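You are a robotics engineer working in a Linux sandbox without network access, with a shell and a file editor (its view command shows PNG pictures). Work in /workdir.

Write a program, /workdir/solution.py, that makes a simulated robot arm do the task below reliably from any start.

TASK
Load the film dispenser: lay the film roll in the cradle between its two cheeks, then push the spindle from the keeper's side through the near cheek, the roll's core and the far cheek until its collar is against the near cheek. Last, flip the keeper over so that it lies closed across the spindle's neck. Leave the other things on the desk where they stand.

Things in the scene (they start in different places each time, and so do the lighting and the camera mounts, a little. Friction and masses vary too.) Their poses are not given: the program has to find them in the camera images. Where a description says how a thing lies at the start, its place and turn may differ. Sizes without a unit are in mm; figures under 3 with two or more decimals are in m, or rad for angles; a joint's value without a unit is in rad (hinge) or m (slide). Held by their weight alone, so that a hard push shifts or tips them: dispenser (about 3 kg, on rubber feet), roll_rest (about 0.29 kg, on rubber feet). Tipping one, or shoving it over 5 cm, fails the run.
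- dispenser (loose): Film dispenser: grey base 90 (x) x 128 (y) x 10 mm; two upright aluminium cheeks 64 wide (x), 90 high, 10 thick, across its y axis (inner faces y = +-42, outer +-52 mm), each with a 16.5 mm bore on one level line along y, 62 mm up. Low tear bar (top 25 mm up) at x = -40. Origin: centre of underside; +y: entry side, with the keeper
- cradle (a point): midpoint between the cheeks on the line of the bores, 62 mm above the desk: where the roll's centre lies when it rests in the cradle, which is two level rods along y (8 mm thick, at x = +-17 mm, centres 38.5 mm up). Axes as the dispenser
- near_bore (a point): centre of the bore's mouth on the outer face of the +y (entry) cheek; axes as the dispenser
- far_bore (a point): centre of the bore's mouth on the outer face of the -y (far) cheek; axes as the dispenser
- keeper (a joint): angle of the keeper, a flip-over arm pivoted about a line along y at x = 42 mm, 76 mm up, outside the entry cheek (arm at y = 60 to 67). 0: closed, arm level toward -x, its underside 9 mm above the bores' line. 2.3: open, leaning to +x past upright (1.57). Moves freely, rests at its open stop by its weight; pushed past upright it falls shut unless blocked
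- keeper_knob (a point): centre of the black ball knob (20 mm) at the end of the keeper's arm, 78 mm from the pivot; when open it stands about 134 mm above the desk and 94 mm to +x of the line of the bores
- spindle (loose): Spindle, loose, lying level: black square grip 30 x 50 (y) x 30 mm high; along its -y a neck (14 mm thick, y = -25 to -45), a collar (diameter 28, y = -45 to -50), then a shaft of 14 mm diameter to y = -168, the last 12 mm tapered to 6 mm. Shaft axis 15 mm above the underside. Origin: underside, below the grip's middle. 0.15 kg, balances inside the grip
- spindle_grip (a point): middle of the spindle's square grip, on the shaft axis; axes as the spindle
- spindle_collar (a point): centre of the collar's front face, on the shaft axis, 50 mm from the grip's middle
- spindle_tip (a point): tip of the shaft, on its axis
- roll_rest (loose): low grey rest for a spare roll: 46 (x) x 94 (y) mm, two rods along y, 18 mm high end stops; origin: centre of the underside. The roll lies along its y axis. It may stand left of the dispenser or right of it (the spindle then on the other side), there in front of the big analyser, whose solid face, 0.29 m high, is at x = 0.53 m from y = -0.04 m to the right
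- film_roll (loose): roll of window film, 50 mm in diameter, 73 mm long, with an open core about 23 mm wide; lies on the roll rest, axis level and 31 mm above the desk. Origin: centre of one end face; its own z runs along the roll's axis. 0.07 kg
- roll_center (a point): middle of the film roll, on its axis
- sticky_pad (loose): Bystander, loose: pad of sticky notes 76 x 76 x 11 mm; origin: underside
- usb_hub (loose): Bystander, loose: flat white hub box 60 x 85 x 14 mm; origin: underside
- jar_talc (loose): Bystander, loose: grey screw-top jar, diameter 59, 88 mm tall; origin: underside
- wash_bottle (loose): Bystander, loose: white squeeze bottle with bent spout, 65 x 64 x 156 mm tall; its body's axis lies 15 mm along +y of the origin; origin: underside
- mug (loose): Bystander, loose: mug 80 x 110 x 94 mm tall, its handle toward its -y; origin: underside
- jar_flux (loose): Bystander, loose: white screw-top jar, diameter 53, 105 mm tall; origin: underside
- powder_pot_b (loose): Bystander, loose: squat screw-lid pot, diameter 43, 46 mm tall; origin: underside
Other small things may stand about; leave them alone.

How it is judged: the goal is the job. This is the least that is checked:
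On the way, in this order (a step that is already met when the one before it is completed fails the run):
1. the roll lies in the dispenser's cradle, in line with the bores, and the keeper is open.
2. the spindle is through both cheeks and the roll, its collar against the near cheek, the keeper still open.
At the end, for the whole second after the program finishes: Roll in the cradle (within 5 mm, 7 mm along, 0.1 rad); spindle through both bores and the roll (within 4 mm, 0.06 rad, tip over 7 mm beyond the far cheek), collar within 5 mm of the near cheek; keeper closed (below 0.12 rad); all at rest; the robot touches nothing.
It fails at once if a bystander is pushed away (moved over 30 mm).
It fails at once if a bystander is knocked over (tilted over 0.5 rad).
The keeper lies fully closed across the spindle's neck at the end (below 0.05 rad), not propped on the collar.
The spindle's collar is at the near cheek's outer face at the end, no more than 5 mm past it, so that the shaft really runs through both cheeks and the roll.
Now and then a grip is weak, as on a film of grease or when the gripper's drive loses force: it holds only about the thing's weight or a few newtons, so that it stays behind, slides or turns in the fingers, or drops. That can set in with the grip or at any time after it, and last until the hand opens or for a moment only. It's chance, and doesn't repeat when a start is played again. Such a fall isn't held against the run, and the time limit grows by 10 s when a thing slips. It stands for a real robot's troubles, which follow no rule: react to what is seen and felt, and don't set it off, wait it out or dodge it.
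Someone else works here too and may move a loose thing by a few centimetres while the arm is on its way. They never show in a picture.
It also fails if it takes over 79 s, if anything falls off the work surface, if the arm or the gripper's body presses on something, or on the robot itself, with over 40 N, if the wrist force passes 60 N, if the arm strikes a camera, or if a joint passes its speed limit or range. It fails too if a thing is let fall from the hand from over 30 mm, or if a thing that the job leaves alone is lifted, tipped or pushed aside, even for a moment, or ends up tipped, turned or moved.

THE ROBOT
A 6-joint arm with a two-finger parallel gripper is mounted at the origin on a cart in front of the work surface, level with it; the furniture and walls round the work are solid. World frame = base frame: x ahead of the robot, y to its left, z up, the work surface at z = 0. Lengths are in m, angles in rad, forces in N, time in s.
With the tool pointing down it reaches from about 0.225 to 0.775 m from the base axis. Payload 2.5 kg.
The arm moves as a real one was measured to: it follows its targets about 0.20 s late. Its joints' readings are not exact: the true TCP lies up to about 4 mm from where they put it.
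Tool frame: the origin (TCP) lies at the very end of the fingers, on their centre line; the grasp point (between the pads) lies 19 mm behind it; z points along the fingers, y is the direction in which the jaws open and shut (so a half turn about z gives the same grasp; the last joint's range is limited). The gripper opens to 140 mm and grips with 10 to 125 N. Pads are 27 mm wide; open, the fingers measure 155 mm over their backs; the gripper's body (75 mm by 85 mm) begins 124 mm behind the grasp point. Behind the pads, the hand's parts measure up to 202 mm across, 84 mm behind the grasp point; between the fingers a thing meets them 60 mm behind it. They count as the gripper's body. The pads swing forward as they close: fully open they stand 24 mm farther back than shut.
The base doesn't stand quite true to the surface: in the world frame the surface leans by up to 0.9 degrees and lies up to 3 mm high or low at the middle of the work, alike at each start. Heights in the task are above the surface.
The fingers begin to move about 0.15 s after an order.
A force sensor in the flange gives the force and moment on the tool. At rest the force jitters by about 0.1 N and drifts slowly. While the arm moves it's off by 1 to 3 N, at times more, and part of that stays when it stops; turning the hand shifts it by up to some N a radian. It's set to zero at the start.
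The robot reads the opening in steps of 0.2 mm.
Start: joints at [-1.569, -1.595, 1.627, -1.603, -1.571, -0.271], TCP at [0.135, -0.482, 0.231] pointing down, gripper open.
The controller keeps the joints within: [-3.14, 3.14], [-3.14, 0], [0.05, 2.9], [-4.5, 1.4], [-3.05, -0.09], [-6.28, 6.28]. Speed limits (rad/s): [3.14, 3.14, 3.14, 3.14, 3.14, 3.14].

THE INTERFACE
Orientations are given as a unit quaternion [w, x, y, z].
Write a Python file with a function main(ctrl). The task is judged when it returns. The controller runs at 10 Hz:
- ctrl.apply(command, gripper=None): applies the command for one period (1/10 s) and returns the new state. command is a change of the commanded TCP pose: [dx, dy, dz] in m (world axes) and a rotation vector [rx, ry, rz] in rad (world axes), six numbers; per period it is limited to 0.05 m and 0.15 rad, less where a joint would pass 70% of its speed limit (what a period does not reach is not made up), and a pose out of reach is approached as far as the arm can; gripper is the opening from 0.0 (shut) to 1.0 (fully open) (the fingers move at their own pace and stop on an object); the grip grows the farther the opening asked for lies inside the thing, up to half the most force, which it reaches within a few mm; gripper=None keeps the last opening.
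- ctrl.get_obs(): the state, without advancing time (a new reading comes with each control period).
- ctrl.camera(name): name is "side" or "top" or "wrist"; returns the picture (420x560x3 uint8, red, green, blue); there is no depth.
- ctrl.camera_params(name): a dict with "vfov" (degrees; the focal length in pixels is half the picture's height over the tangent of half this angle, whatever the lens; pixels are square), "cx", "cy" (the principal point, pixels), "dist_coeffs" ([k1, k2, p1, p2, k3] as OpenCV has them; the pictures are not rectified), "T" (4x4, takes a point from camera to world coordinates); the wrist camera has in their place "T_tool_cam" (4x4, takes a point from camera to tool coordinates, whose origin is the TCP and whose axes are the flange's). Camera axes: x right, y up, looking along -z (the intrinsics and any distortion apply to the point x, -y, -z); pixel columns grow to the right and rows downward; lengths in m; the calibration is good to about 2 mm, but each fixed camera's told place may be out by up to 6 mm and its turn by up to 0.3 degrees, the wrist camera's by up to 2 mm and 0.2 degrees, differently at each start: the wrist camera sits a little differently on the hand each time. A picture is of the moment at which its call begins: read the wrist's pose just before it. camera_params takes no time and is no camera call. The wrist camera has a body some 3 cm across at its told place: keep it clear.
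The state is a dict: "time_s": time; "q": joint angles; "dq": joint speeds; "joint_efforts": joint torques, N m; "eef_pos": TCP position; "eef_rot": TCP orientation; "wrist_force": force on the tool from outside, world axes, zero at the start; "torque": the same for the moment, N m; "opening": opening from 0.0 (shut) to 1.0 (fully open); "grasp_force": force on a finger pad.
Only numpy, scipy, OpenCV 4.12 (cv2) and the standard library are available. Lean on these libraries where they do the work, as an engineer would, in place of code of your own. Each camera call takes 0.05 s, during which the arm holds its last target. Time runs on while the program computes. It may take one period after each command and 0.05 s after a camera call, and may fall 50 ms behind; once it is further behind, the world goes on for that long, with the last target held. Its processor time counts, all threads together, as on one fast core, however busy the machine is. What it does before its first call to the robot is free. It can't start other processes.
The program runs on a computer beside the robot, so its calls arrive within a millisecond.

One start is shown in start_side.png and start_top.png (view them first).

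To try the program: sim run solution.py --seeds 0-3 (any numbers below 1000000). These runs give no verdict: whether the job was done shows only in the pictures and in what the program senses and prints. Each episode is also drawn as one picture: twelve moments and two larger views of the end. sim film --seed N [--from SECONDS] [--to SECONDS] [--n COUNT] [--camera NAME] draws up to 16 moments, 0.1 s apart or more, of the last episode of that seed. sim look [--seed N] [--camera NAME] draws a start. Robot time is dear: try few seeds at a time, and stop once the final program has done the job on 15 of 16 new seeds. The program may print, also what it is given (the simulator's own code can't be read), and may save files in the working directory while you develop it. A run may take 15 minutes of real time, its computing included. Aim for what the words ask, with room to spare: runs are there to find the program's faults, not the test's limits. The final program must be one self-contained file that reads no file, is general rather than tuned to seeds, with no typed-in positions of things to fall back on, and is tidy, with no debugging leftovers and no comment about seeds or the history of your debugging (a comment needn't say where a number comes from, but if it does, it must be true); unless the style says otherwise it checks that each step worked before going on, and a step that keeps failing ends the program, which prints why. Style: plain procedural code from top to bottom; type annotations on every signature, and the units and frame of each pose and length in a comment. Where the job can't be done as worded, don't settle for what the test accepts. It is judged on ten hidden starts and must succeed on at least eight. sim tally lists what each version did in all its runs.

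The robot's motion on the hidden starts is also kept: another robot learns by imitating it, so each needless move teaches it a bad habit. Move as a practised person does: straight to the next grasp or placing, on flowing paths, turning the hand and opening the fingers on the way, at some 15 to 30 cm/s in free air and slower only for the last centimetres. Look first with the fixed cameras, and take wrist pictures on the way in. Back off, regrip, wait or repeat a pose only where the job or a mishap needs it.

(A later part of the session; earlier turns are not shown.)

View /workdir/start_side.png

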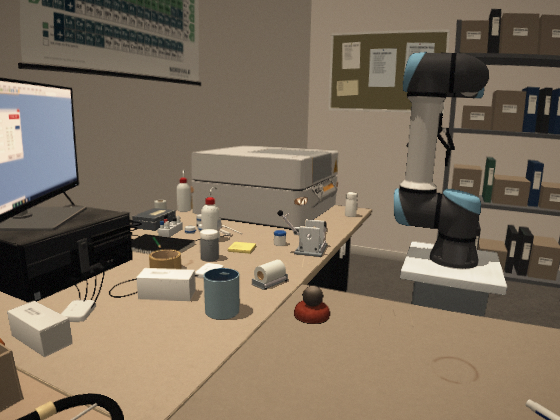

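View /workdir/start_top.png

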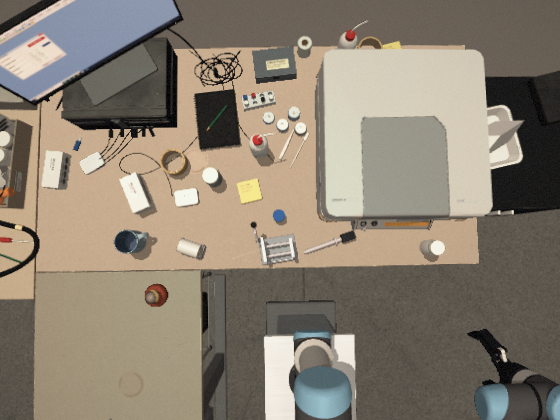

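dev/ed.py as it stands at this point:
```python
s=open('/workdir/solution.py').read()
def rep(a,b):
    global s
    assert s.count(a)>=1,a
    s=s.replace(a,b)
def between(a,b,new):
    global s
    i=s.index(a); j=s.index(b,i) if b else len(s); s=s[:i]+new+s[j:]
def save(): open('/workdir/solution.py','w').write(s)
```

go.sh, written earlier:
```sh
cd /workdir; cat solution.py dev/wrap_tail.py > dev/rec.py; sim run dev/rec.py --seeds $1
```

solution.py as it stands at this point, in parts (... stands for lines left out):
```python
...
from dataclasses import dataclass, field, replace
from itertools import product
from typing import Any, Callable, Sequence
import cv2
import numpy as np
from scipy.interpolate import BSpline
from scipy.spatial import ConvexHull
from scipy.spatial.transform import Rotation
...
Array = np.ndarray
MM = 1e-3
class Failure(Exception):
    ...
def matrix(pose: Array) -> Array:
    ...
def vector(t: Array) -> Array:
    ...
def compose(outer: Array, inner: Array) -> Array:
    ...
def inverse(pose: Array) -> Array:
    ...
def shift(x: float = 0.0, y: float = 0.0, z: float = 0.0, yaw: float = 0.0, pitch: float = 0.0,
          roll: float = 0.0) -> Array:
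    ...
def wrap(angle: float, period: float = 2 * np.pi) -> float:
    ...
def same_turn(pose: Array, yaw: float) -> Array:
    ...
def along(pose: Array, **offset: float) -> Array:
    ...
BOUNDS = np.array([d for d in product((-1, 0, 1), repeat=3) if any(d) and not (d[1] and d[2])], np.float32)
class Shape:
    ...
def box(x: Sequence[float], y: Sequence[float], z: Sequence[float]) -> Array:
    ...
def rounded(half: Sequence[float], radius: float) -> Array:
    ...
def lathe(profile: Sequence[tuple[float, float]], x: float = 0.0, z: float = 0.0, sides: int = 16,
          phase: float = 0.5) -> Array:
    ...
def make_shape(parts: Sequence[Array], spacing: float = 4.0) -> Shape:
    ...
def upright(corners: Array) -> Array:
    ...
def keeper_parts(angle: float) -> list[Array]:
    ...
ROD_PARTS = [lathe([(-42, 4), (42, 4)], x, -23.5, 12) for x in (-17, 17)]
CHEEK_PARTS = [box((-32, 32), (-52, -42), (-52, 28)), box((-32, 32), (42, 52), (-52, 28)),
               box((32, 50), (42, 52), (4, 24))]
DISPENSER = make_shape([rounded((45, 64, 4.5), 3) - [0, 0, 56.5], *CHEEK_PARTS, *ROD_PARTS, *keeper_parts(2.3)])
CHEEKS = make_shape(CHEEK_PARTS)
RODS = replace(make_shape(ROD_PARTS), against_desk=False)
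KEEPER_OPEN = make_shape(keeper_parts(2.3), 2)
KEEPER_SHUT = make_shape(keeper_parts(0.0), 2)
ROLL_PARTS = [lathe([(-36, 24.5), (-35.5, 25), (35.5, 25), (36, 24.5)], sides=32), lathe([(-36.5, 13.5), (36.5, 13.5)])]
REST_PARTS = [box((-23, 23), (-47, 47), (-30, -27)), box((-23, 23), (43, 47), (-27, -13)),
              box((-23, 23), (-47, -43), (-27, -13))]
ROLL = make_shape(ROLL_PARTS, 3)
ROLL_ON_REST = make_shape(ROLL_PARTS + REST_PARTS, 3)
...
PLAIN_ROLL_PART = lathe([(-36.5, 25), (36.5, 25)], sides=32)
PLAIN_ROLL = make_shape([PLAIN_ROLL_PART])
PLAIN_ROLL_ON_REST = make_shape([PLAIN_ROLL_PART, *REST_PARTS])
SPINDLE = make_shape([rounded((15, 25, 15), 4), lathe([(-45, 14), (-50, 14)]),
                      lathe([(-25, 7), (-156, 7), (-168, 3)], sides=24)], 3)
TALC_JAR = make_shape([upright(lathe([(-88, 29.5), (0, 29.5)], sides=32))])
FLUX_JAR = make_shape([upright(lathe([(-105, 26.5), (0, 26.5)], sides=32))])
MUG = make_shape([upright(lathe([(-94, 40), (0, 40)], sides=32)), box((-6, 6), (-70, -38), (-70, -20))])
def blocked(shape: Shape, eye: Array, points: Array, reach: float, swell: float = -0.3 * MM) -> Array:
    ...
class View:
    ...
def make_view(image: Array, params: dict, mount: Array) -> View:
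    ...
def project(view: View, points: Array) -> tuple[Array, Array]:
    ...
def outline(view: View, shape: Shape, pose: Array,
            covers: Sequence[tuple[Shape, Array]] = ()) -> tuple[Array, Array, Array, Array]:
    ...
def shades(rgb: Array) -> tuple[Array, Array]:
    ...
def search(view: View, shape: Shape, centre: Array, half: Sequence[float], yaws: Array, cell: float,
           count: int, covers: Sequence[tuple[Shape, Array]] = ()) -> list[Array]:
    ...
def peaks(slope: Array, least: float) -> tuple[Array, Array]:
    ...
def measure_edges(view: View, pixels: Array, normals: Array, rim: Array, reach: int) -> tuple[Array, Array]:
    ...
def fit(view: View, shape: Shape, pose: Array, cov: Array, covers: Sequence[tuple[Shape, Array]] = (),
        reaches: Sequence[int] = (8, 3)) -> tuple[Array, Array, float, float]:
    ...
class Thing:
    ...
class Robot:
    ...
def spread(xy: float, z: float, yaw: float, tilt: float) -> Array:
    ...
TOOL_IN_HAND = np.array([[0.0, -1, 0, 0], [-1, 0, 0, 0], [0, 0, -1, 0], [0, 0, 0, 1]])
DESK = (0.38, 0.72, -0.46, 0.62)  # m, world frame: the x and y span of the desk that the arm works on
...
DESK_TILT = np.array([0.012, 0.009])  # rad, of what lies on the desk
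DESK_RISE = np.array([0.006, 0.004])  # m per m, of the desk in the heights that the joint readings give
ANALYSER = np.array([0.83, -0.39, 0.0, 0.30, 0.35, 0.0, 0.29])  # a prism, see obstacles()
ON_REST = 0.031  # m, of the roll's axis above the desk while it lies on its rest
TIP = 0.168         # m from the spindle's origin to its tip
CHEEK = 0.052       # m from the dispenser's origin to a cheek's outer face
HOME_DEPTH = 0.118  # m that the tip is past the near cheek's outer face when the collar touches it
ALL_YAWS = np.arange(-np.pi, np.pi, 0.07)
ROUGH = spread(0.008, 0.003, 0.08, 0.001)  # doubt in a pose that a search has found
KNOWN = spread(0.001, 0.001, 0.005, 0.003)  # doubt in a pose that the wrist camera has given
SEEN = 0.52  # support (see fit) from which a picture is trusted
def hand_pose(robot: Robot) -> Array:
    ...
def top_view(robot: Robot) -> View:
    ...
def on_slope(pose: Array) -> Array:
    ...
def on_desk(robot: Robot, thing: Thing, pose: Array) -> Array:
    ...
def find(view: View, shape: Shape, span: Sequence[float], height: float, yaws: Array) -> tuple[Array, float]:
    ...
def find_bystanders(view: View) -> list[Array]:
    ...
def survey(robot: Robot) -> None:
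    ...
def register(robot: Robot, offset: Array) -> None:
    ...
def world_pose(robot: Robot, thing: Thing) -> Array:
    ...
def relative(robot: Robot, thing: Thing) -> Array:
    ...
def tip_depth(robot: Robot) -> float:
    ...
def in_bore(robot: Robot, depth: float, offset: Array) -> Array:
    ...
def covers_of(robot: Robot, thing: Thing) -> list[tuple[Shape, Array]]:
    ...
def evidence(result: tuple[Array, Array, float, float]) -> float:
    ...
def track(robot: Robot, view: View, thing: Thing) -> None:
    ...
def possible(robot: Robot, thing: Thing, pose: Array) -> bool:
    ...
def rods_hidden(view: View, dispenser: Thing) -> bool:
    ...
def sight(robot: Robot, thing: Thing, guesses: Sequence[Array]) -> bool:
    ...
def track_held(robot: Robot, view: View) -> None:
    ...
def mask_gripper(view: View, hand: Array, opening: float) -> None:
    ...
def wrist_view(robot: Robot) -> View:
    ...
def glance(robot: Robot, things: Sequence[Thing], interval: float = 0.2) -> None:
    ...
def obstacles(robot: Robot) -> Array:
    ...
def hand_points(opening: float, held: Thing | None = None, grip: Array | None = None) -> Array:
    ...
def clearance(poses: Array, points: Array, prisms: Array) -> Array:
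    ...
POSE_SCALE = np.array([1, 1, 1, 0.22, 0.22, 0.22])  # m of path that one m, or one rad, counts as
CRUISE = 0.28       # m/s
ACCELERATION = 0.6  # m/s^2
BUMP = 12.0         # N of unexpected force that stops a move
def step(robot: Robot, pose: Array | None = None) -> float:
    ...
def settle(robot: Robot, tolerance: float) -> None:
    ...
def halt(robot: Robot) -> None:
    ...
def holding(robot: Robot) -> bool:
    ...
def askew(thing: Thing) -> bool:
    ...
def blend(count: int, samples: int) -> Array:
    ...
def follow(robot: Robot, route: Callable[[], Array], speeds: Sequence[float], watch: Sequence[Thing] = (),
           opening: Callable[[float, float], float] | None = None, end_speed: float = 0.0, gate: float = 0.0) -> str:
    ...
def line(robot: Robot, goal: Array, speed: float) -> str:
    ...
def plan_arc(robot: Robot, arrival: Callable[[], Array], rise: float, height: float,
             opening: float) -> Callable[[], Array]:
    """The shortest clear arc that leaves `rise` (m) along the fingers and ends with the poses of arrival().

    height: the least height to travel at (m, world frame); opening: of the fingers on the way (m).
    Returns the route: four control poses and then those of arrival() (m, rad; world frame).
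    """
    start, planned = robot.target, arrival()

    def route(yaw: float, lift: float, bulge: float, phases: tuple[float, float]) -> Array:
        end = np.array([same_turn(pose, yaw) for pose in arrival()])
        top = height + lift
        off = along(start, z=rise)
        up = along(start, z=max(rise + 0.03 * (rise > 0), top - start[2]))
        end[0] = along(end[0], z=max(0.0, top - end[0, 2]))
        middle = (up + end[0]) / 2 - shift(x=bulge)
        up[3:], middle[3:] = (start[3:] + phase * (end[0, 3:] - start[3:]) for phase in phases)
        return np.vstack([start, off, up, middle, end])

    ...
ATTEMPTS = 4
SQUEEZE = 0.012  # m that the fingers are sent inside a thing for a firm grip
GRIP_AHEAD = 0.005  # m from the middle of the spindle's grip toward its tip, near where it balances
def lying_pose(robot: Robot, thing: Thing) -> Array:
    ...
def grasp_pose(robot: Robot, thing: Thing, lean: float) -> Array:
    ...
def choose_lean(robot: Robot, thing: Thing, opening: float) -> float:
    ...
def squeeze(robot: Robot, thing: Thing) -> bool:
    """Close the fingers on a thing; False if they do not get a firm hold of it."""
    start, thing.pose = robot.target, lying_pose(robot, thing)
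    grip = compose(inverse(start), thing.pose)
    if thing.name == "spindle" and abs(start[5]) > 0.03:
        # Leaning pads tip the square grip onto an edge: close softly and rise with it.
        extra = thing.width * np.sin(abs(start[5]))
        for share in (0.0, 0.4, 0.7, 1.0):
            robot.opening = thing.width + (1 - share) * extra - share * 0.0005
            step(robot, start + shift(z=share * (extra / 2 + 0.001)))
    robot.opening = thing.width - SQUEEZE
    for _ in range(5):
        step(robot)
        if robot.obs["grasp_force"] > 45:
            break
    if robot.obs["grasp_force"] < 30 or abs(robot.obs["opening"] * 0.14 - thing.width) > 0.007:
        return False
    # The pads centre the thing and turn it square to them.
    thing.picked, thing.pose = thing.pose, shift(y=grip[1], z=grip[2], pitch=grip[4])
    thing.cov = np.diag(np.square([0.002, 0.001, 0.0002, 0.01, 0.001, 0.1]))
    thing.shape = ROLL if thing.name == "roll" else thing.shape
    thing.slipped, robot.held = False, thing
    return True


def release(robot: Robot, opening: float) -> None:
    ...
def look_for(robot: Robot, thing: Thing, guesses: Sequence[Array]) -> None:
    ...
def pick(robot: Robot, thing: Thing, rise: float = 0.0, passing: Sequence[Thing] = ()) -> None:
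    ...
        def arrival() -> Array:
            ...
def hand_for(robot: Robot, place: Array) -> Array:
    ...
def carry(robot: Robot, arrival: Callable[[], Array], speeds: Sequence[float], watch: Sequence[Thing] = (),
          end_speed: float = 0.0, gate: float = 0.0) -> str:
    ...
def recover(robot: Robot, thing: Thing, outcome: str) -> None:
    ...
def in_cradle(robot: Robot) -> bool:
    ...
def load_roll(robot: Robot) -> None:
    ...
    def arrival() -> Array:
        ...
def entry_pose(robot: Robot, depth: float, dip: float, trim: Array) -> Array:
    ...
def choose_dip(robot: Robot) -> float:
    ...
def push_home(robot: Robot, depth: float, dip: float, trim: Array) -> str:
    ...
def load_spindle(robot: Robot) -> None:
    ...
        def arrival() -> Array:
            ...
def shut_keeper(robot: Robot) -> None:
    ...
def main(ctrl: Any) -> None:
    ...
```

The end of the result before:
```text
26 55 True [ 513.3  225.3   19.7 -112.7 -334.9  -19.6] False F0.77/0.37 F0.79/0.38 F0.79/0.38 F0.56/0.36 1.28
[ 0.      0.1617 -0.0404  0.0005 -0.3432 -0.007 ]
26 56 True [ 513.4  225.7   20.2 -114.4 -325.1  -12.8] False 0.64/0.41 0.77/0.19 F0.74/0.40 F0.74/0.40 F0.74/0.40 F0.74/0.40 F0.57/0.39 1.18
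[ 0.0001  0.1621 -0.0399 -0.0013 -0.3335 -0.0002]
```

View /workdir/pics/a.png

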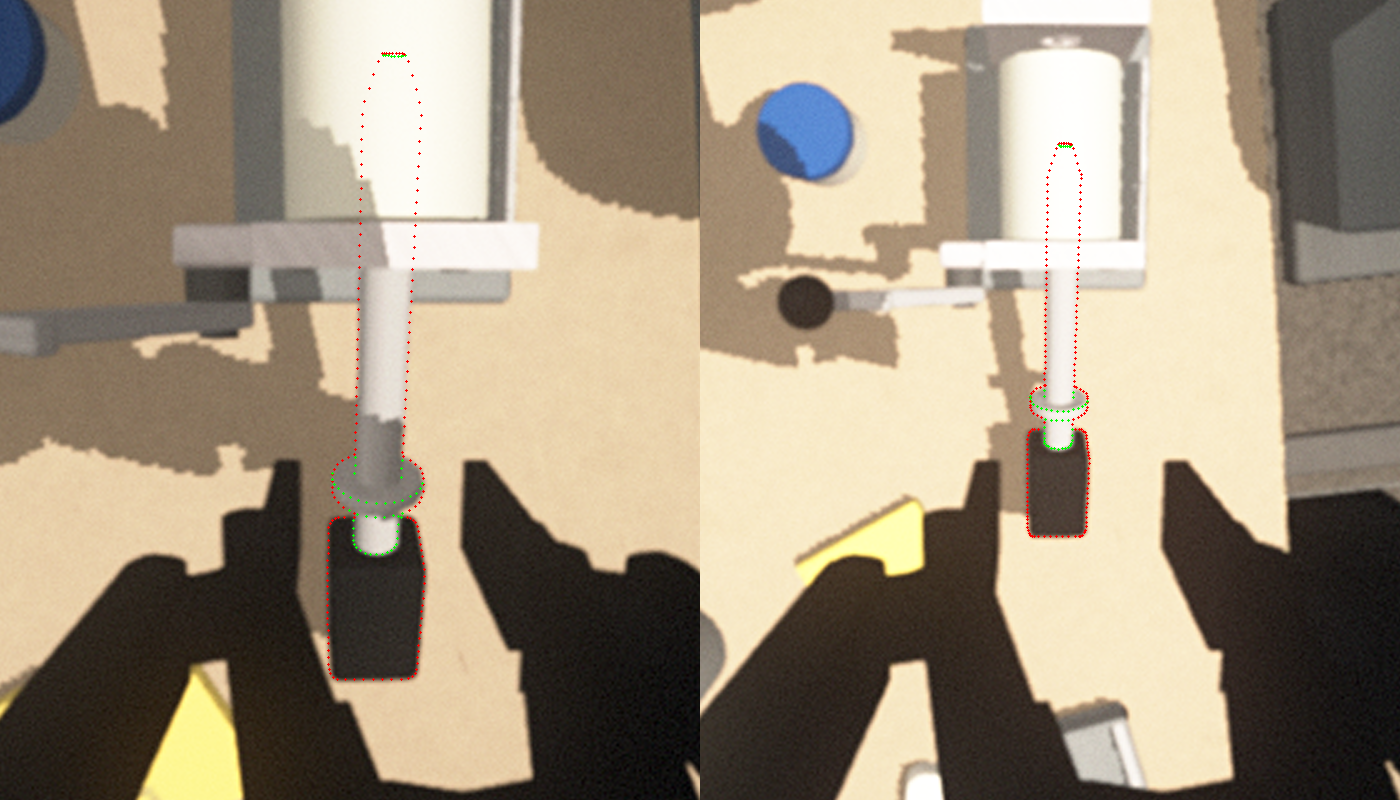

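```bash
cd /workdir && cat >> dev/wrap_tail.py <<'EOF'
_askew=askew
def askew(thing):
    for f in _F:
        if f['trig']=='askew' and f['t0'] is None and thing.name==f['name'] and _robot.obs['time_s']-_g.get(thing.name,99)>f['v']:
            f['t0']=-9; f['w']=0; return True
    return _askew(thing)
EOF
printf 'spindle depth 0.03 0.4 6\n' > dev/fault && bash dev/go.sh 203; printf 'roll askew 1.5 0 0\nspindle askew 1.8 0 0\n' > dev/fault && bash dev/go.sh 205;  printf 'spindle t 0.8 0.3 8\n' > dev/fault && bash dev/go.sh 21,8
```

```text
seed 203: ran (32.58 s, 0.63 s of it while the program computed)
  peaks (forces smoothed over 0.04 s; joint_speed as a share of its limit): {'wrist_N': 8.7, 'joint_speed': 0.31}; upsets: ['spindle was moved 23 mm at 11.4 s']
  printed:
    record 28
    18.9 FAULT {'name': 'spindle', 'trig': 'depth', 'v': 0.03, 'dur': 0.4, 'extra': 6.0, 't0': 18.9167, 'w': 0.027462} [ 0.5147  0.2392  0.0501 -0.109   0.0075 -0.0117]
    19.7 push dropped (-0.007, np.float64(0.0)) 0.0879
    19.7 carrying the spindle: dropped
    20.0 found spindle [ 0.5176  0.2247  0.0195 -0.1511 -0.336   0.0299] 
    26.7 push done (np.float64(0.05043858148322609), np.float64(0.0)) 0.1181
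    29.6 the dispenser is loaded
    31.1 AUDIT keeper -0.02 (0.53) spindle [ -0.2 102.6  -2.3  -5.5  -6.9  24.2] 0.85
seed 203 drawn, picture: /workdir/pics/film_28_203.png
1 run
seed 205: ran (37.22 s, 0.57 s of it while the program computed)
  peaks (forces smoothed over 0.04 s; joint_speed as a share of its limit): {'wrist_N': 10.32, 'joint_speed': 0.33}; upsets: ['spindle was moved 21 mm at 13.4 s']
  printed:
    record 29
    7.2 carrying the roll: slipped
    10.1 found roll [ 0.4847  0.4548  0.0324 -0.0328  0.0087 -0.0118] rest
    19.7 carrying the spindle: slipped
    23.1 found spindle [ 0.4481 -0.0477  0.0136  0.0491  0.0083 -0.0123] 
    31.4 push done (-0.007, np.float64(0.0)) 0.1182
    34.4 the dispenser is loaded
    35.8 AUDIT keeper 0.00 (0.50) spindle [ -0.2 101.4  -5.1   3.6  -8.6  32.9] 0.86
seed 205 drawn, picture: /workdir/pics/film_29_205.png
1 run
seed 21: ran (28.87 s, 0.42 s of it while the program computed)
  peaks (forces smoothed over 0.04 s; joint_speed as a share of its limit): {'wrist_N': 11.37, 'joint_speed': 0.44}
  printed:
    record 31
    13.0 FAULT {'name': 'spindle', 'trig': 't', 'v': 0.8, 'dur': 0.3, 'extra': 8.0, 't0': 13.0167, 'w': 0.027263000000000003} [ 0.4735  0.185   0.091  -2.1968  0.0019 -0.0013]
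    13.7 carrying the spindle: dropped
    14.2 found spindle [ 0.4761  0.125   0.014  -1.1192  0.013   0.0073] 
    23.1 push done (-0.007, np.float64(0.0)) 0.1183
    26.0 the dispenser is loaded
    27.5 AUDIT keeper -0.02 (0.66) spindle [ -0.1 102.8  -2.4   4.3  -5.   31.9] 0.84
seed 8: ran (27.3 s, 0.45 s of it while the program computed)
  peaks (forces smoothed over 0.04 s; joint_speed as a share of its limit): {'wrist_N': 11.75, 'joint_speed': 0.42}; upsets: ['spindle was moved 16 mm at 9.0 s']
  printed:
    record 30
    11.7 FAULT {'name': 'spindle', 'trig': 't', 'v': 0.8, 'dur': 0.3, 'extra': 8.0, 't0': 11.6583, 'w': 0.027263000000000003} [ 0.4794  0.4     0.1068 -0.439   0.013  -0.0024]
    12.3 carrying the spindle: dropped
    12.8 found spindle [ 0.5837  0.3383  0.0144 -0.4267  0.0073 -0.0133] 
    21.5 push done (-0.007, np.float64(0.0)) 0.1182
    24.4 the dispenser is loaded
    25.9 AUDIT keeper -0.02 (0.64) spindle [  0.1 102.5  -2.8   1.2 -14.3  22. ] 0.88
seed 8 drawn, picture: /workdir/pics/film_31_8.png
seed 21 drawn, picture: /workdir/pics/film_31_21.png
2 run
```

```bash
cd /workdir && rm dev/fault && awk 'length>120{print "long: "FNR}' solution.py; python3 - <<'EOF'
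import ast,re
src=open('solution.py').read(); t=ast.parse(src)
for n in ast.walk(t):
    if isinstance(n,ast.FunctionDef):
        if n.returns is None or any(a.annotation is None for a in n.args.args): print('unannotated',n.name)
        if not ast.get_docstring(n): print('nodoc',n.name,n.lineno)
names=[n.name for n in t.body if isinstance(n,(ast.FunctionDef,ast.ClassDef))]+[x.id for n in t.body if isinstance(n,ast.Assign) for x in n.targets if isinstance(x,ast.Name)]+[a.asname or a.name for n in t.body if isinstance(n,(ast.Import,ast.ImportFrom)) for a in n.names]
for n in names:
    if len(re.findall(r'\b%s\b'%n,src))<2: print('unused',n)
EOF
grep -n "print(" solution.py; sed -n '370,450p;530,625p' solution.py; sed -n '/^def recover/,$p' solution.py
```

```text
nodoc route 829
nodoc arrival 1040
nodoc arrival 965
nodoc arrival 1122
unused main
984:        print(f"picking the {thing.name}: {outcome}")
1010:    print(f"carrying the {thing.name}: {outcome}")
1136:            print(f"the spindle is blocked {depth / MM:.0f} mm in")
1193:        print("the dispenser is loaded")
1195:        print(f"stopped: {failure}")
        pose = pose + step
    return pose, np.linalg.inv(information), float(np.average(match[rows, best], weights=lengths)), lengths.sum()


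# ---------------------------------------------------------------- the scene


@dataclass
class Thing:
    """What is known of a loose thing."""
    name: str
    shape: Shape
    pose: Array           # m, rad; world frame, or the hand's frame while it is held
    cov: Array            # 6x6 covariance of the pose
    height: float         # m, of its origin when it lies on the desk
    width: float          # m, between the pads
    sure: float           # support (see fit) above which it need not be searched for
    seen: float = -np.inf  # s, when the wrist camera last saw it, unless it has missed it since
    slipped: bool = False  # whether it has moved in the present grip
    picked: Array | None = None  # where it lay when last gripped (m, rad; world frame)


@dataclass
class Robot:
    """The arm's state and what it knows of the scene."""
    ctrl: Any
    obs: dict
    target: Array   # commanded hand pose (m, rad; world frame)
    opening: float  # commanded opening, m
    things: dict[str, Thing] = field(default_factory=dict)
    bystanders: list[Array] = field(default_factory=list)  # prisms, see obstacles()
    held: Thing | None = None
    last_picture: float = -np.inf  # s


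def spread(xy: float, z: float, yaw: float, tilt: float) -> Array:
    """Covariance of a pose from its standard deviations (m, rad)."""
    return np.diag(np.square([xy, xy, z, yaw, tilt, tilt]))


TOOL_IN_HAND = np.array([[0.0, -1, 0, 0], [-1, 0, 0, 0], [0, 0, -1, 0], [0, 0, 0, 1]])
DESK = (0.38, 0.72, -0.46, 0.62)  # m, world frame: the x and y span of the desk that the arm works on
# The base stands a little askew. Both figures are as the wrist camera measures them, along world x and y.
DESK_TILT = np.array([0.012, 0.009])  # rad, of what lies on the desk
DESK_RISE = np.array([0.006, 0.004])  # m per m, of the desk in the heights that the joint readings give
ANALYSER = np.array([0.83, -0.39, 0.0, 0.30, 0.35, 0.0, 0.29])  # a prism, see obstacles()
ON_REST = 0.031  # m, of the roll's axis above the desk while it lies on its rest
TIP = 0.168         # m from the spindle's origin to its tip
CHEEK = 0.052       # m from the dispenser's origin to a cheek's outer face
HOME_DEPTH = 0.118  # m that the tip is past the near cheek's outer face when the collar touches it
ALL_YAWS = np.arange(-np.pi, np.pi, 0.07)
ROUGH = spread(0.008, 0.003, 0.08, 0.001)  # doubt in a pose that a search has found
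KNOWN = spread(0.001, 0.001, 0.005, 0.003)  # doubt in a pose that the wrist camera has given
SEEN = 0.52  # support (see fit) from which a picture is trusted


def hand_pose(robot: Robot) -> Array:
    """The measured hand pose (m, rad; world frame), its yaw on the same turn as the commanded one."""
    tool = np.eye(4)
    tool[:3, :3] = Rotation.from_quat(robot.obs["eef_rot"], scalar_first=True).as_matrix()
    tool[:3, 3] = robot.obs["eef_pos"]
    return same_turn(vector(tool @ TOOL_IN_HAND.T), robot.target[3])


def top_view(robot: Robot) -> View:
    """A picture from the top camera, in the world frame."""
    params = robot.ctrl.camera_params("top")
    return make_view(robot.ctrl.camera("top"), params, params["T"])


def on_slope(pose: Array) -> Array:
    """The pose (m, rad; world frame) with the pitch and roll that the desk gives a thing."""
    cos, sin = np.cos(pose[3]), np.sin(pose[3])
    return np.r_[pose[:4], DESK_TILT @ [-sin, cos], -DESK_TILT @ [cos, sin]]


def on_desk(robot: Robot, thing: Thing, pose: Array) -> Array:
    """The pose (m, rad; world frame) lowered until the thing lies on the desk that the dispenser stands on."""
    dispenser = robot.things["dispenser"]
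    level = dispenser.pose[2] - dispenser.height + DESK_RISE @ (pose[:2] - dispenser.pose[:2])
    return on_slope(np.r_[pose[:2], level + thing.height, pose[3:]])
def in_bore(robot: Robot, depth: float, offset: Array) -> Array:
    """Spindle pose (m, rad; world frame) with its tip `depth` (m) past the near cheek's outer face.

    offset: of its line from the bores', at the near bore (m, rad; the dispenser's frame).
    """
    bore = compose(robot.things["dispenser"].pose, shift(y=CHEEK - 0.003) + offset)
    return compose(bore, shift(y=TIP + 0.003 - depth))


def covers_of(robot: Robot, thing: Thing) -> list[tuple[Shape, Array]]:
    """The other things near enough to hide part of this one, with their world poses."""
    here = world_pose(robot, thing)
    others = [(other.shape, world_pose(robot, other)) for other in robot.things.values() if other is not thing]
    return [(shape, pose) for shape, pose in others if np.linalg.norm(pose[:2] - here[:2]) < 0.33]


def evidence(result: tuple[Array, Array, float, float]) -> float:
    """How much of a fit's outline (m) lies on edges beyond what clutter would give."""
    return (result[2] - 0.4) * result[3]


def track(robot: Robot, view: View, thing: Thing) -> None:
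    """Update a lying thing from a wrist view, searching round it in case someone has moved it."""
    covers = covers_of(robot, thing)
    cov = thing.cov + spread(0.0004, 0.0002, 0.002, 0.0)
    best = fit(view, thing.shape, thing.pose, cov, covers)
    if best[2] < thing.sure and best[3] > 0.06:
        cell = 0.006 * (view.camera[2, 3] - thing.pose[2])
        yaws = thing.pose[3] + np.arange(-0.4, 0.41, 0.08)
        for pose in search(view, thing.shape, thing.pose, (0.06, 0.06), yaws, cell, 2, covers):
            other = fit(view, thing.shape, pose, cov + spread(0.008, 0.0005, 0.06, 0.0), covers, (4, 3))
            if other[2] > thing.sure and evidence(other) > max(1.25 * evidence(best), 0.05):
                best = other
    if (best[2] > SEEN and best[3] > 0.15) or (best[2] > 0.75 and best[3] > 0.06):
        thing.pose, thing.cov, thing.seen = best[0], best[1], robot.obs["time_s"]
    elif best[2] < 0.35 and best[3] > 0.06:
        thing.seen = -np.inf  # it should be in sight, and is not


def possible(robot: Robot, thing: Thing, pose: Array) -> bool:
    """Whether a thing can be at a pose (m, rad; world frame): over the desk, and neither in it nor in the dispenser."""
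    x, y, z = compose(inverse(robot.things["dispenser"].pose), pose)[:3]
    inside = thing.name != "dispenser" and abs(x) < 0.055 and abs(y) < 0.07 and z < -0.015
    return pose[0] > DESK[0] and pose[2] > on_desk(robot, thing, pose)[2] - 0.005 and not inside


def rods_hidden(view: View, dispenser: Thing) -> bool:
    """Whether the cradle is in view but its rods are not: the roll in it shows too little edge to be fitted."""
    _, _, support, length = fit(view, RODS, dispenser.pose, KNOWN, [(CHEEKS, dispenser.pose)], (3,))
    return support < 0.24 and length > 0.06


def sight(robot: Robot, thing: Thing, guesses: Sequence[Array]) -> bool:
    """Look for a thing in a wrist picture, at the guessed poses (m, rad; world frame) and on the desk round them."""
    view, covers = wrist_view(robot), covers_of(robot, thing)
    flat = [on_desk(robot, thing, pose) for pose in guesses]
    yaws = ALL_YAWS if thing.name == "spindle" else flat[0][3] + np.arange(-1.6, 1.6, 0.08)
    shape = ROLL if thing.name == "roll" else thing.shape
    flat += search(view, shape, flat[0], (0.15, 0.15), yaws, 0.007 * (view.camera[2, 3] - flat[0][2]), 4, covers)
    # One picture tells height and tilt poorly, so a fit that leaves them free is given a handicap.
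    level, free = spread(0.008, 0.001, 0.08, 0.002), spread(0.01, 0.006, 0.1, 0.06)
    trials = [(shape, pose, level, 0.0) for pose in flat]
    if thing.name != "dispenser":
        trials += [(shape, pose, free, 0.1) for pose in guesses]
    if thing.name == "roll":
        trials += [(ROLL_ON_REST, pose + shift(z=ON_REST - thing.height), level, 0.0) for pose in flat]
    if thing.name == "spindle" and np.isfinite(tip_depth(robot)):  # it may hang in the near bore, and pivot there
        for depth, pitch in product(np.arange(0.01, HOME_DEPTH, 0.012), (-0.05, -0.17, -0.29)):
            pose = in_bore(robot, depth, shift(pitch=pitch))
            play = np.array([in_bore(robot, depth + d, shift(yaw=y, pitch=pitch + p)) - pose
                             for d, y, p in np.diag([0.008, 0.04, 0.08])])
            trials.append((shape, pose, play.T @ play + np.diag([1e-6] * 5 + [0.01]), 0.0))
    sightings = []
    for shape, start, cov, handicap in trials:
        pose, cov, support, length = fit(view, shape, start, cov, covers, (8, 5, 3))
        if support > thing.sure and length > 0.18 and possible(robot, thing, pose):
            sightings.append((evidence((pose, cov, support - handicap, length)), shape, pose, cov))
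    if thing.name == "roll" and not sightings:
        dispenser = robot.things["dispenser"]
        track(robot, view, dispenser)
        if dispenser.seen == robot.obs["time_s"] and rods_hidden(view, dispenser):
            sightings.append((0.0, ROLL, dispenser.pose, KNOWN))
    if sightings:
        _, thing.shape, thing.pose, cov = max(sightings, key=lambda sighting: sighting[0])
        thing.cov, thing.seen = 4 * cov, robot.obs["time_s"]
    return bool(sightings)


def track_held(robot: Robot, view: View) -> None:
    """Update the held thing's pose in the hand from a wrist view; for the spindle, allow for a slip."""
    thing, to_hand = robot.held, inverse(hand_pose(robot))
    view = replace(view, camera=matrix(to_hand) @ view.camera)
    covers = [(shape, compose(to_hand, pose)) for shape, pose in covers_of(robot, thing)]
    play = np.diag(np.square([0, 0.006, 0.006, 0, 0.08, 0]))  # the ways in which it can move between the pads
    cov = thing.cov + spread(0.0001, 0.0, 0.0005, 0.0) + thing.slipped * play / 100
    best = fit(view, thing.shape, thing.pose, cov, covers, (4, 3))
def recover(robot: Robot, thing: Thing, outcome: str) -> None:
    """After a mishap with a held thing, get back to knowing where it and the dispenser are."""
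    print(f"carrying the {thing.name}: {outcome}")
    dispenser = robot.things["dispenser"]
    if outcome == "bumped":
        line(robot, along(robot.target, z=max(0.03, 0.11 - robot.target[2])), 0.15)
    if outcome in ("bumped", "unseen") and holding(robot):
        look_for(robot, dispenser, [dispenser.pose])
        if outcome == "unseen" or thing.name == "spindle":
            return
    if outcome in ("bumped", "slipped") and holding(robot):  # put it back, to grip it afresh
        place = np.r_[thing.picked[:5], choose_lean(robot, replace(thing, pose=thing.picked), thing.width + 0.016)]
        carry(robot, lambda: np.array([hand_for(robot, place + shift(z=z)) for z in (0.08, 0.03, 0.001)]),
              [0.2, 0.08, 0.03])
        settle(robot, 0.002)
    release(robot, thing.width + 0.016)
    look_for(robot, thing, [thing.pose, thing.picked])


# ---------------------------------------------------------------- the three steps


def in_cradle(robot: Robot) -> bool:
    """Whether the roll, as last seen, lies in the cradle."""
    x, y, z, yaw, pitch, _ = relative(robot, robot.things["roll"])
    return abs(x) < 0.005 and abs(y) < 0.008 and abs(z) < 0.008 and abs(wrap(yaw, np.pi)) < 0.1 and abs(pitch) < 0.12


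def load_roll(robot: Robot) -> None:
    """Lay the roll in the cradle."""
    roll, dispenser = robot.things["roll"], robot.things["dispenser"]

    def arrival() -> Array:
        return np.array([hand_for(robot, along(dispenser.pose, z=z)) for z in (0.105, 0.05, 0.015, 0.0)])

    surveyed = roll.pose
    pick(robot, roll)
    register(robot, roll.picked[:2] - surveyed[:2])
    for _ in range(ATTEMPTS + 1):
        if not robot.held:
            pick(robot, roll)
        outcome = carry(robot, arrival, [0.2, 0.12, 0.07, 0.03], [dispenser], gate=0.062)
        if outcome == "done":
            settle(robot, 0.002)
            release(robot, roll.width + 0.016)
            outcome = "done" if rods_hidden(wrist_view(robot), dispenser) and in_cradle(robot) else "not seated"
        if outcome != "done":
            recover(robot, roll, outcome)
        if not robot.held and in_cradle(robot):
            roll.pose = along(dispenser.pose, y=relative(robot, roll)[1])
            return
    raise Failure("the roll does not get into the cradle")


def entry_pose(robot: Robot, depth: float, dip: float, trim: Array) -> Array:
    """Hand pose (m, rad; world frame) that has the spindle's tip `depth` (m) into the near bore.

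    The spindle enters pitched tip down by `dip` (rad) and levels out once its taper is in.
    trim: a correction of its line at the near bore (m, rad; the dispenser's frame).
    """
    pitch = dip * np.clip((0.03 - depth) / 0.02, 0, 1)
    return hand_for(robot, in_bore(robot, depth, trim + shift(pitch=pitch)))


def choose_dip(robot: Robot) -> float:
    """The least dip (rad) with which the spindle's grip clears the bystanders on the way into the bore."""
    dips = np.array([0.0, 0.1, 0.2, 0.28])
    poses = np.array([entry_pose(robot, depth, dip, shift()) for dip in dips for depth in (-0.02, 0.0, 0.01)])
    gaps = clearance(poses, hand_points(robot.held.width, robot.held), np.array(robot.bystanders + [ANALYSER]))
    return dips[int(np.argmax(np.minimum(gaps.reshape(-1, 3).min(axis=1), 0.01) - 0.002 * dips))]


def push_home(robot: Robot, depth: float, dip: float, trim: Array) -> str:
    """Push the held spindle in from `depth` (m), yielding sideways; dip and trim are as for entry_pose().

    Returns "done", or why it stopped: "blocked", "dropped" or "slipped".
    """
    dispenser = robot.things["dispenser"]
    axes, trim = matrix(dispenser.pose)[:3, :3], trim.copy()
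    zero = robot.obs["wrist_force"]
    while depth < HOME_DEPTH + 0.004:
        # Slowly where the tip enters each bore and where the collar lands.
        depth += 0.1 * np.interp(depth, [-0.004, 0.008, 0.022, 0.074, 0.090, 0.108, 0.116],
                                 [0.03, 0.025, 0.09, 0.09, 0.03, 0.035, 0.01])
        step(robot, entry_pose(robot, depth, dip, trim))
        reached = tip_depth(robot)
        if reached < -0.002:
            zero = (zero + robot.obs["wrist_force"]) / 2
        force = (robot.obs["wrist_force"] - zero) @ axes  # N, the dispenser's frame
        if not holding(robot):
            return "dropped"
        landed = reached > HOME_DEPTH - 0.003
        if force[1] > (4.0 if landed else 9.0) or np.linalg.norm(force) > 25:
            step(robot, hand_pose(robot))
            return "done" if landed else "blocked"
        sideways = (force - np.clip(force, -0.8, 0.8)) * [1, 0, 1]
        trim[:3] += np.clip(0.00012 * sideways, -0.0006, 0.0006)
        glance(robot, [dispenser])
        if askew(robot.held):
            return "slipped"
    return "done"


def load_spindle(robot: Robot) -> None:
    """Push the spindle through the cheeks and the roll until its collar is against the near cheek."""
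    spindle, dispenser = robot.things["spindle"], robot.things["dispenser"]
    pick(robot, spindle, 0.045, [dispenser])
    trim, blocks = shift(), 0
    for _ in range(2 * ATTEMPTS):
        if not robot.held:
            pick(robot, spindle)
            trim, blocks = shift(), 0
        dip, depth = choose_dip(robot), tip_depth(robot)

        def arrival() -> Array:
            back, near, end = (entry_pose(robot, d, dip, trim) for d in (-0.024, -0.018, -0.007))
            return np.array([back + shift(z=0.07), back, near, end])

        if np.isfinite(depth):
            outcome = line(robot, entry_pose(robot, depth, dip, trim), 0.05)
            settle(robot, 0.001)
        else:
            outcome, depth = carry(robot, arrival, [CRUISE, 0.1, 0.05, 0.03], [dispenser], 0.03, 0.012), -0.007
        if outcome == "done":
            outcome = push_home(robot, depth, dip, trim)
        depth = tip_depth(robot)
        if outcome in ("blocked", "bumped") and np.isfinite(depth):
            # Height is what the pictures tell least well: draw back, then aim lower or higher.
            print(f"the spindle is blocked {depth / MM:.0f} mm in")
            line(robot, along(robot.target, y=0.009), 0.05)
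            blocks += 1
            aim = (0.0035, -0.0035, 0.007, -0.007)[(blocks - 1) % 4]
            trim = shift(z=aim) if depth < 0.03 else shift(pitch=-aim / 0.11)
        elif outcome == "done" or (outcome == "slipped" and depth > 0.045):
            release(robot, spindle.width + 0.02)
            view = wrist_view(robot)
            track(robot, view, dispenser)
            track(robot, view, spindle)
            if spindle.seen < robot.obs["time_s"]:
                recover(robot, spindle, "not seated")
        else:
            if outcome == "slipped" and np.isfinite(depth):
                line(robot, compose(shift(*matrix(dispenser.pose)[:3, 1] * (depth + 0.015)), robot.target), 0.08)
            recover(robot, spindle, outcome)
        if not robot.held and tip_depth(robot) > HOME_DEPTH - 0.002:
            return
    raise Failure("the spindle does not go home")


def shut_keeper(robot: Robot) -> None:
    """Reach round the keeper's knob with the open hand and sweep it past upright with one finger."""
    dispenser = robot.things["dispenser"]
    # Hand positions (m, the dispenser's frame): beside the knob, round it, along its arc (the pad
    # grips too well for the knob to slide on it), and away.
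    sweep = [(0.004, 0.104, 0.03), (0.04, 0.106, 0.046), (0.078, 0.102, 0.044), (0.076, 0.0635, 0.04),
             (0.055, 0.0635, 0.057), (0.028, 0.0635, 0.075), (-0.008, 0.0635, 0.079), (-0.02, 0.09, 0.11)]
    for _ in range(ATTEMPTS):
        start, leaving = robot.target, robot.opening
        controls = np.array([start] + [same_turn(compose(dispenser.pose, shift(*p)), start[3]) for p in sweep])
        outcome = follow(robot, lambda: controls, [0.2, 0.2, 0.2, 0.15, 0.12, 0.1, 0.12, 0.15, 0.2],
                         opening=lambda gone, left: leaving if gone < 0.03 else 0.09)
        if outcome != "done":
            line(robot, controls[-1], 0.15)
        for _ in range(3):  # the keeper may still be falling
            settle(robot, 0.002)
            view = wrist_view(robot)
            track(robot, view, dispenser)
            shut, still_open = (fit(view, shape, dispenser.pose, KNOWN, reaches=(3,))[2]
                                for shape in (KEEPER_SHUT, KEEPER_OPEN))
            if shut > max(0.45, still_open):
                return
            step(robot)
            step(robot)
    raise Failure("the keeper does not shut")


def main(ctrl: Any) -> None:
    """Load the dispenser; if a step keeps failing, print why and stop."""
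    robot = Robot(ctrl, ctrl.get_obs(), np.zeros(6), 0.14)
    robot.target = hand_pose(robot)
    try:
        survey(robot)
        load_roll(robot)
        load_spindle(robot)
        shut_keeper(robot)
        print("the dispenser is loaded")
    except Failure as failure:
        print(f"stopped: {failure}")
```

```bash
cd /workdir/dev && cat > e.py <<'EOF'
from ed import *
rep('''phases: tuple[float, float]) -> Array:
''','''phases: tuple[float, float]) -> Array:
        """Control poses for a final yaw (rad), extra height and a bulge toward the base (m; world frame)."""
''')
rep('''        def arrival() -> Array:
            nonlocal''','''        def arrival() -> Array:
            """Hand poses down to the grasp (m, rad; world frame)."""
            nonlocal''')
rep('''    def arrival() -> Array:
        return np.array([hand_for(robot, along(''','''    def arrival() -> Array:
        """Hand poses down into the cradle (m, rad; world frame)."""
        return np.array([hand_for(robot, along(''')
rep('''        def arrival() -> Array:
            back,''','''        def arrival() -> Array:
            """Hand poses down behind the near bore and up to its mouth (m, rad; world frame)."""
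            back,''')
rep('''    # The pads centre the thing and turn it square to them.
    thing.picked, thing.pose = thing.pose, shift(y=grip[1], z=grip[2], pitch=grip[4])
''','''    if thing.name == "roll" or not np.isfinite(tip_depth(robot)):
        thing.picked = thing.pose
    thing.pose = shift(y=grip[1], z=grip[2], pitch=grip[4])  # the pads centre it and turn it square to them
''')
rep('# where it lay when last gripped (m, rad; world frame)','# where it was last picked up, and can be put back (m, rad; world frame)')
rep('ALL_YAWS = np.arange(-np.pi, np.pi, 0.07)','ALL_YAWS = np.arange(-np.pi, np.pi, 0.07)  # rad')
save()
EOF
python3 e.py; cd ..; awk 'length>120{print "long: "FNR}' solution.py; sim run solution.py --seeds 300-303
```

```text
seed 300: ran (20.94 s, 0.44 s of it while the program computed)
  peaks (forces smoothed over 0.04 s; joint_speed as a share of its limit): {'wrist_N': 8.66, 'joint_speed': 0.37}; upsets: ['spindle was moved 15 mm at 8.6 s']
  printed:
    the dispenser is loaded
seed 301: ran (22.79 s, 0.29 s of it while the program computed)
  peaks (forces smoothed over 0.04 s; joint_speed as a share of its limit): {'wrist_N': 11.25, 'joint_speed': 0.47}; upsets: ['spindle was moved 23 mm at 5.6 s']
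  printed:
    the dispenser is loaded
seed 302: ran (24.59 s, 0.29 s of it while the program computed)
  peaks (forces smoothed over 0.04 s; joint_speed as a share of its limit): {'wrist_N': 9.59, 'joint_speed': 0.33}; upsets: ['spindle was moved 35 mm at 10.5 s']
  printed:
    the dispenser is loaded
seed 303: ran (22.69 s, 0.39 s of it while the program computed)
  peaks (forces smoothed over 0.04 s; joint_speed as a share of its limit): {'wrist_N': 8.49, 'joint_speed': 0.45}
  printed:
    the dispenser is loaded
seed 300 drawn, picture: /workdir/pics/film_35_300.png
seed 301 drawn, picture: /workdir/pics/film_35_301.png
seed 302 drawn, picture: /workdir/pics/film_35_302.png
seed 303 drawn, picture: /workdir/pics/film_35_303.png
4 run
```

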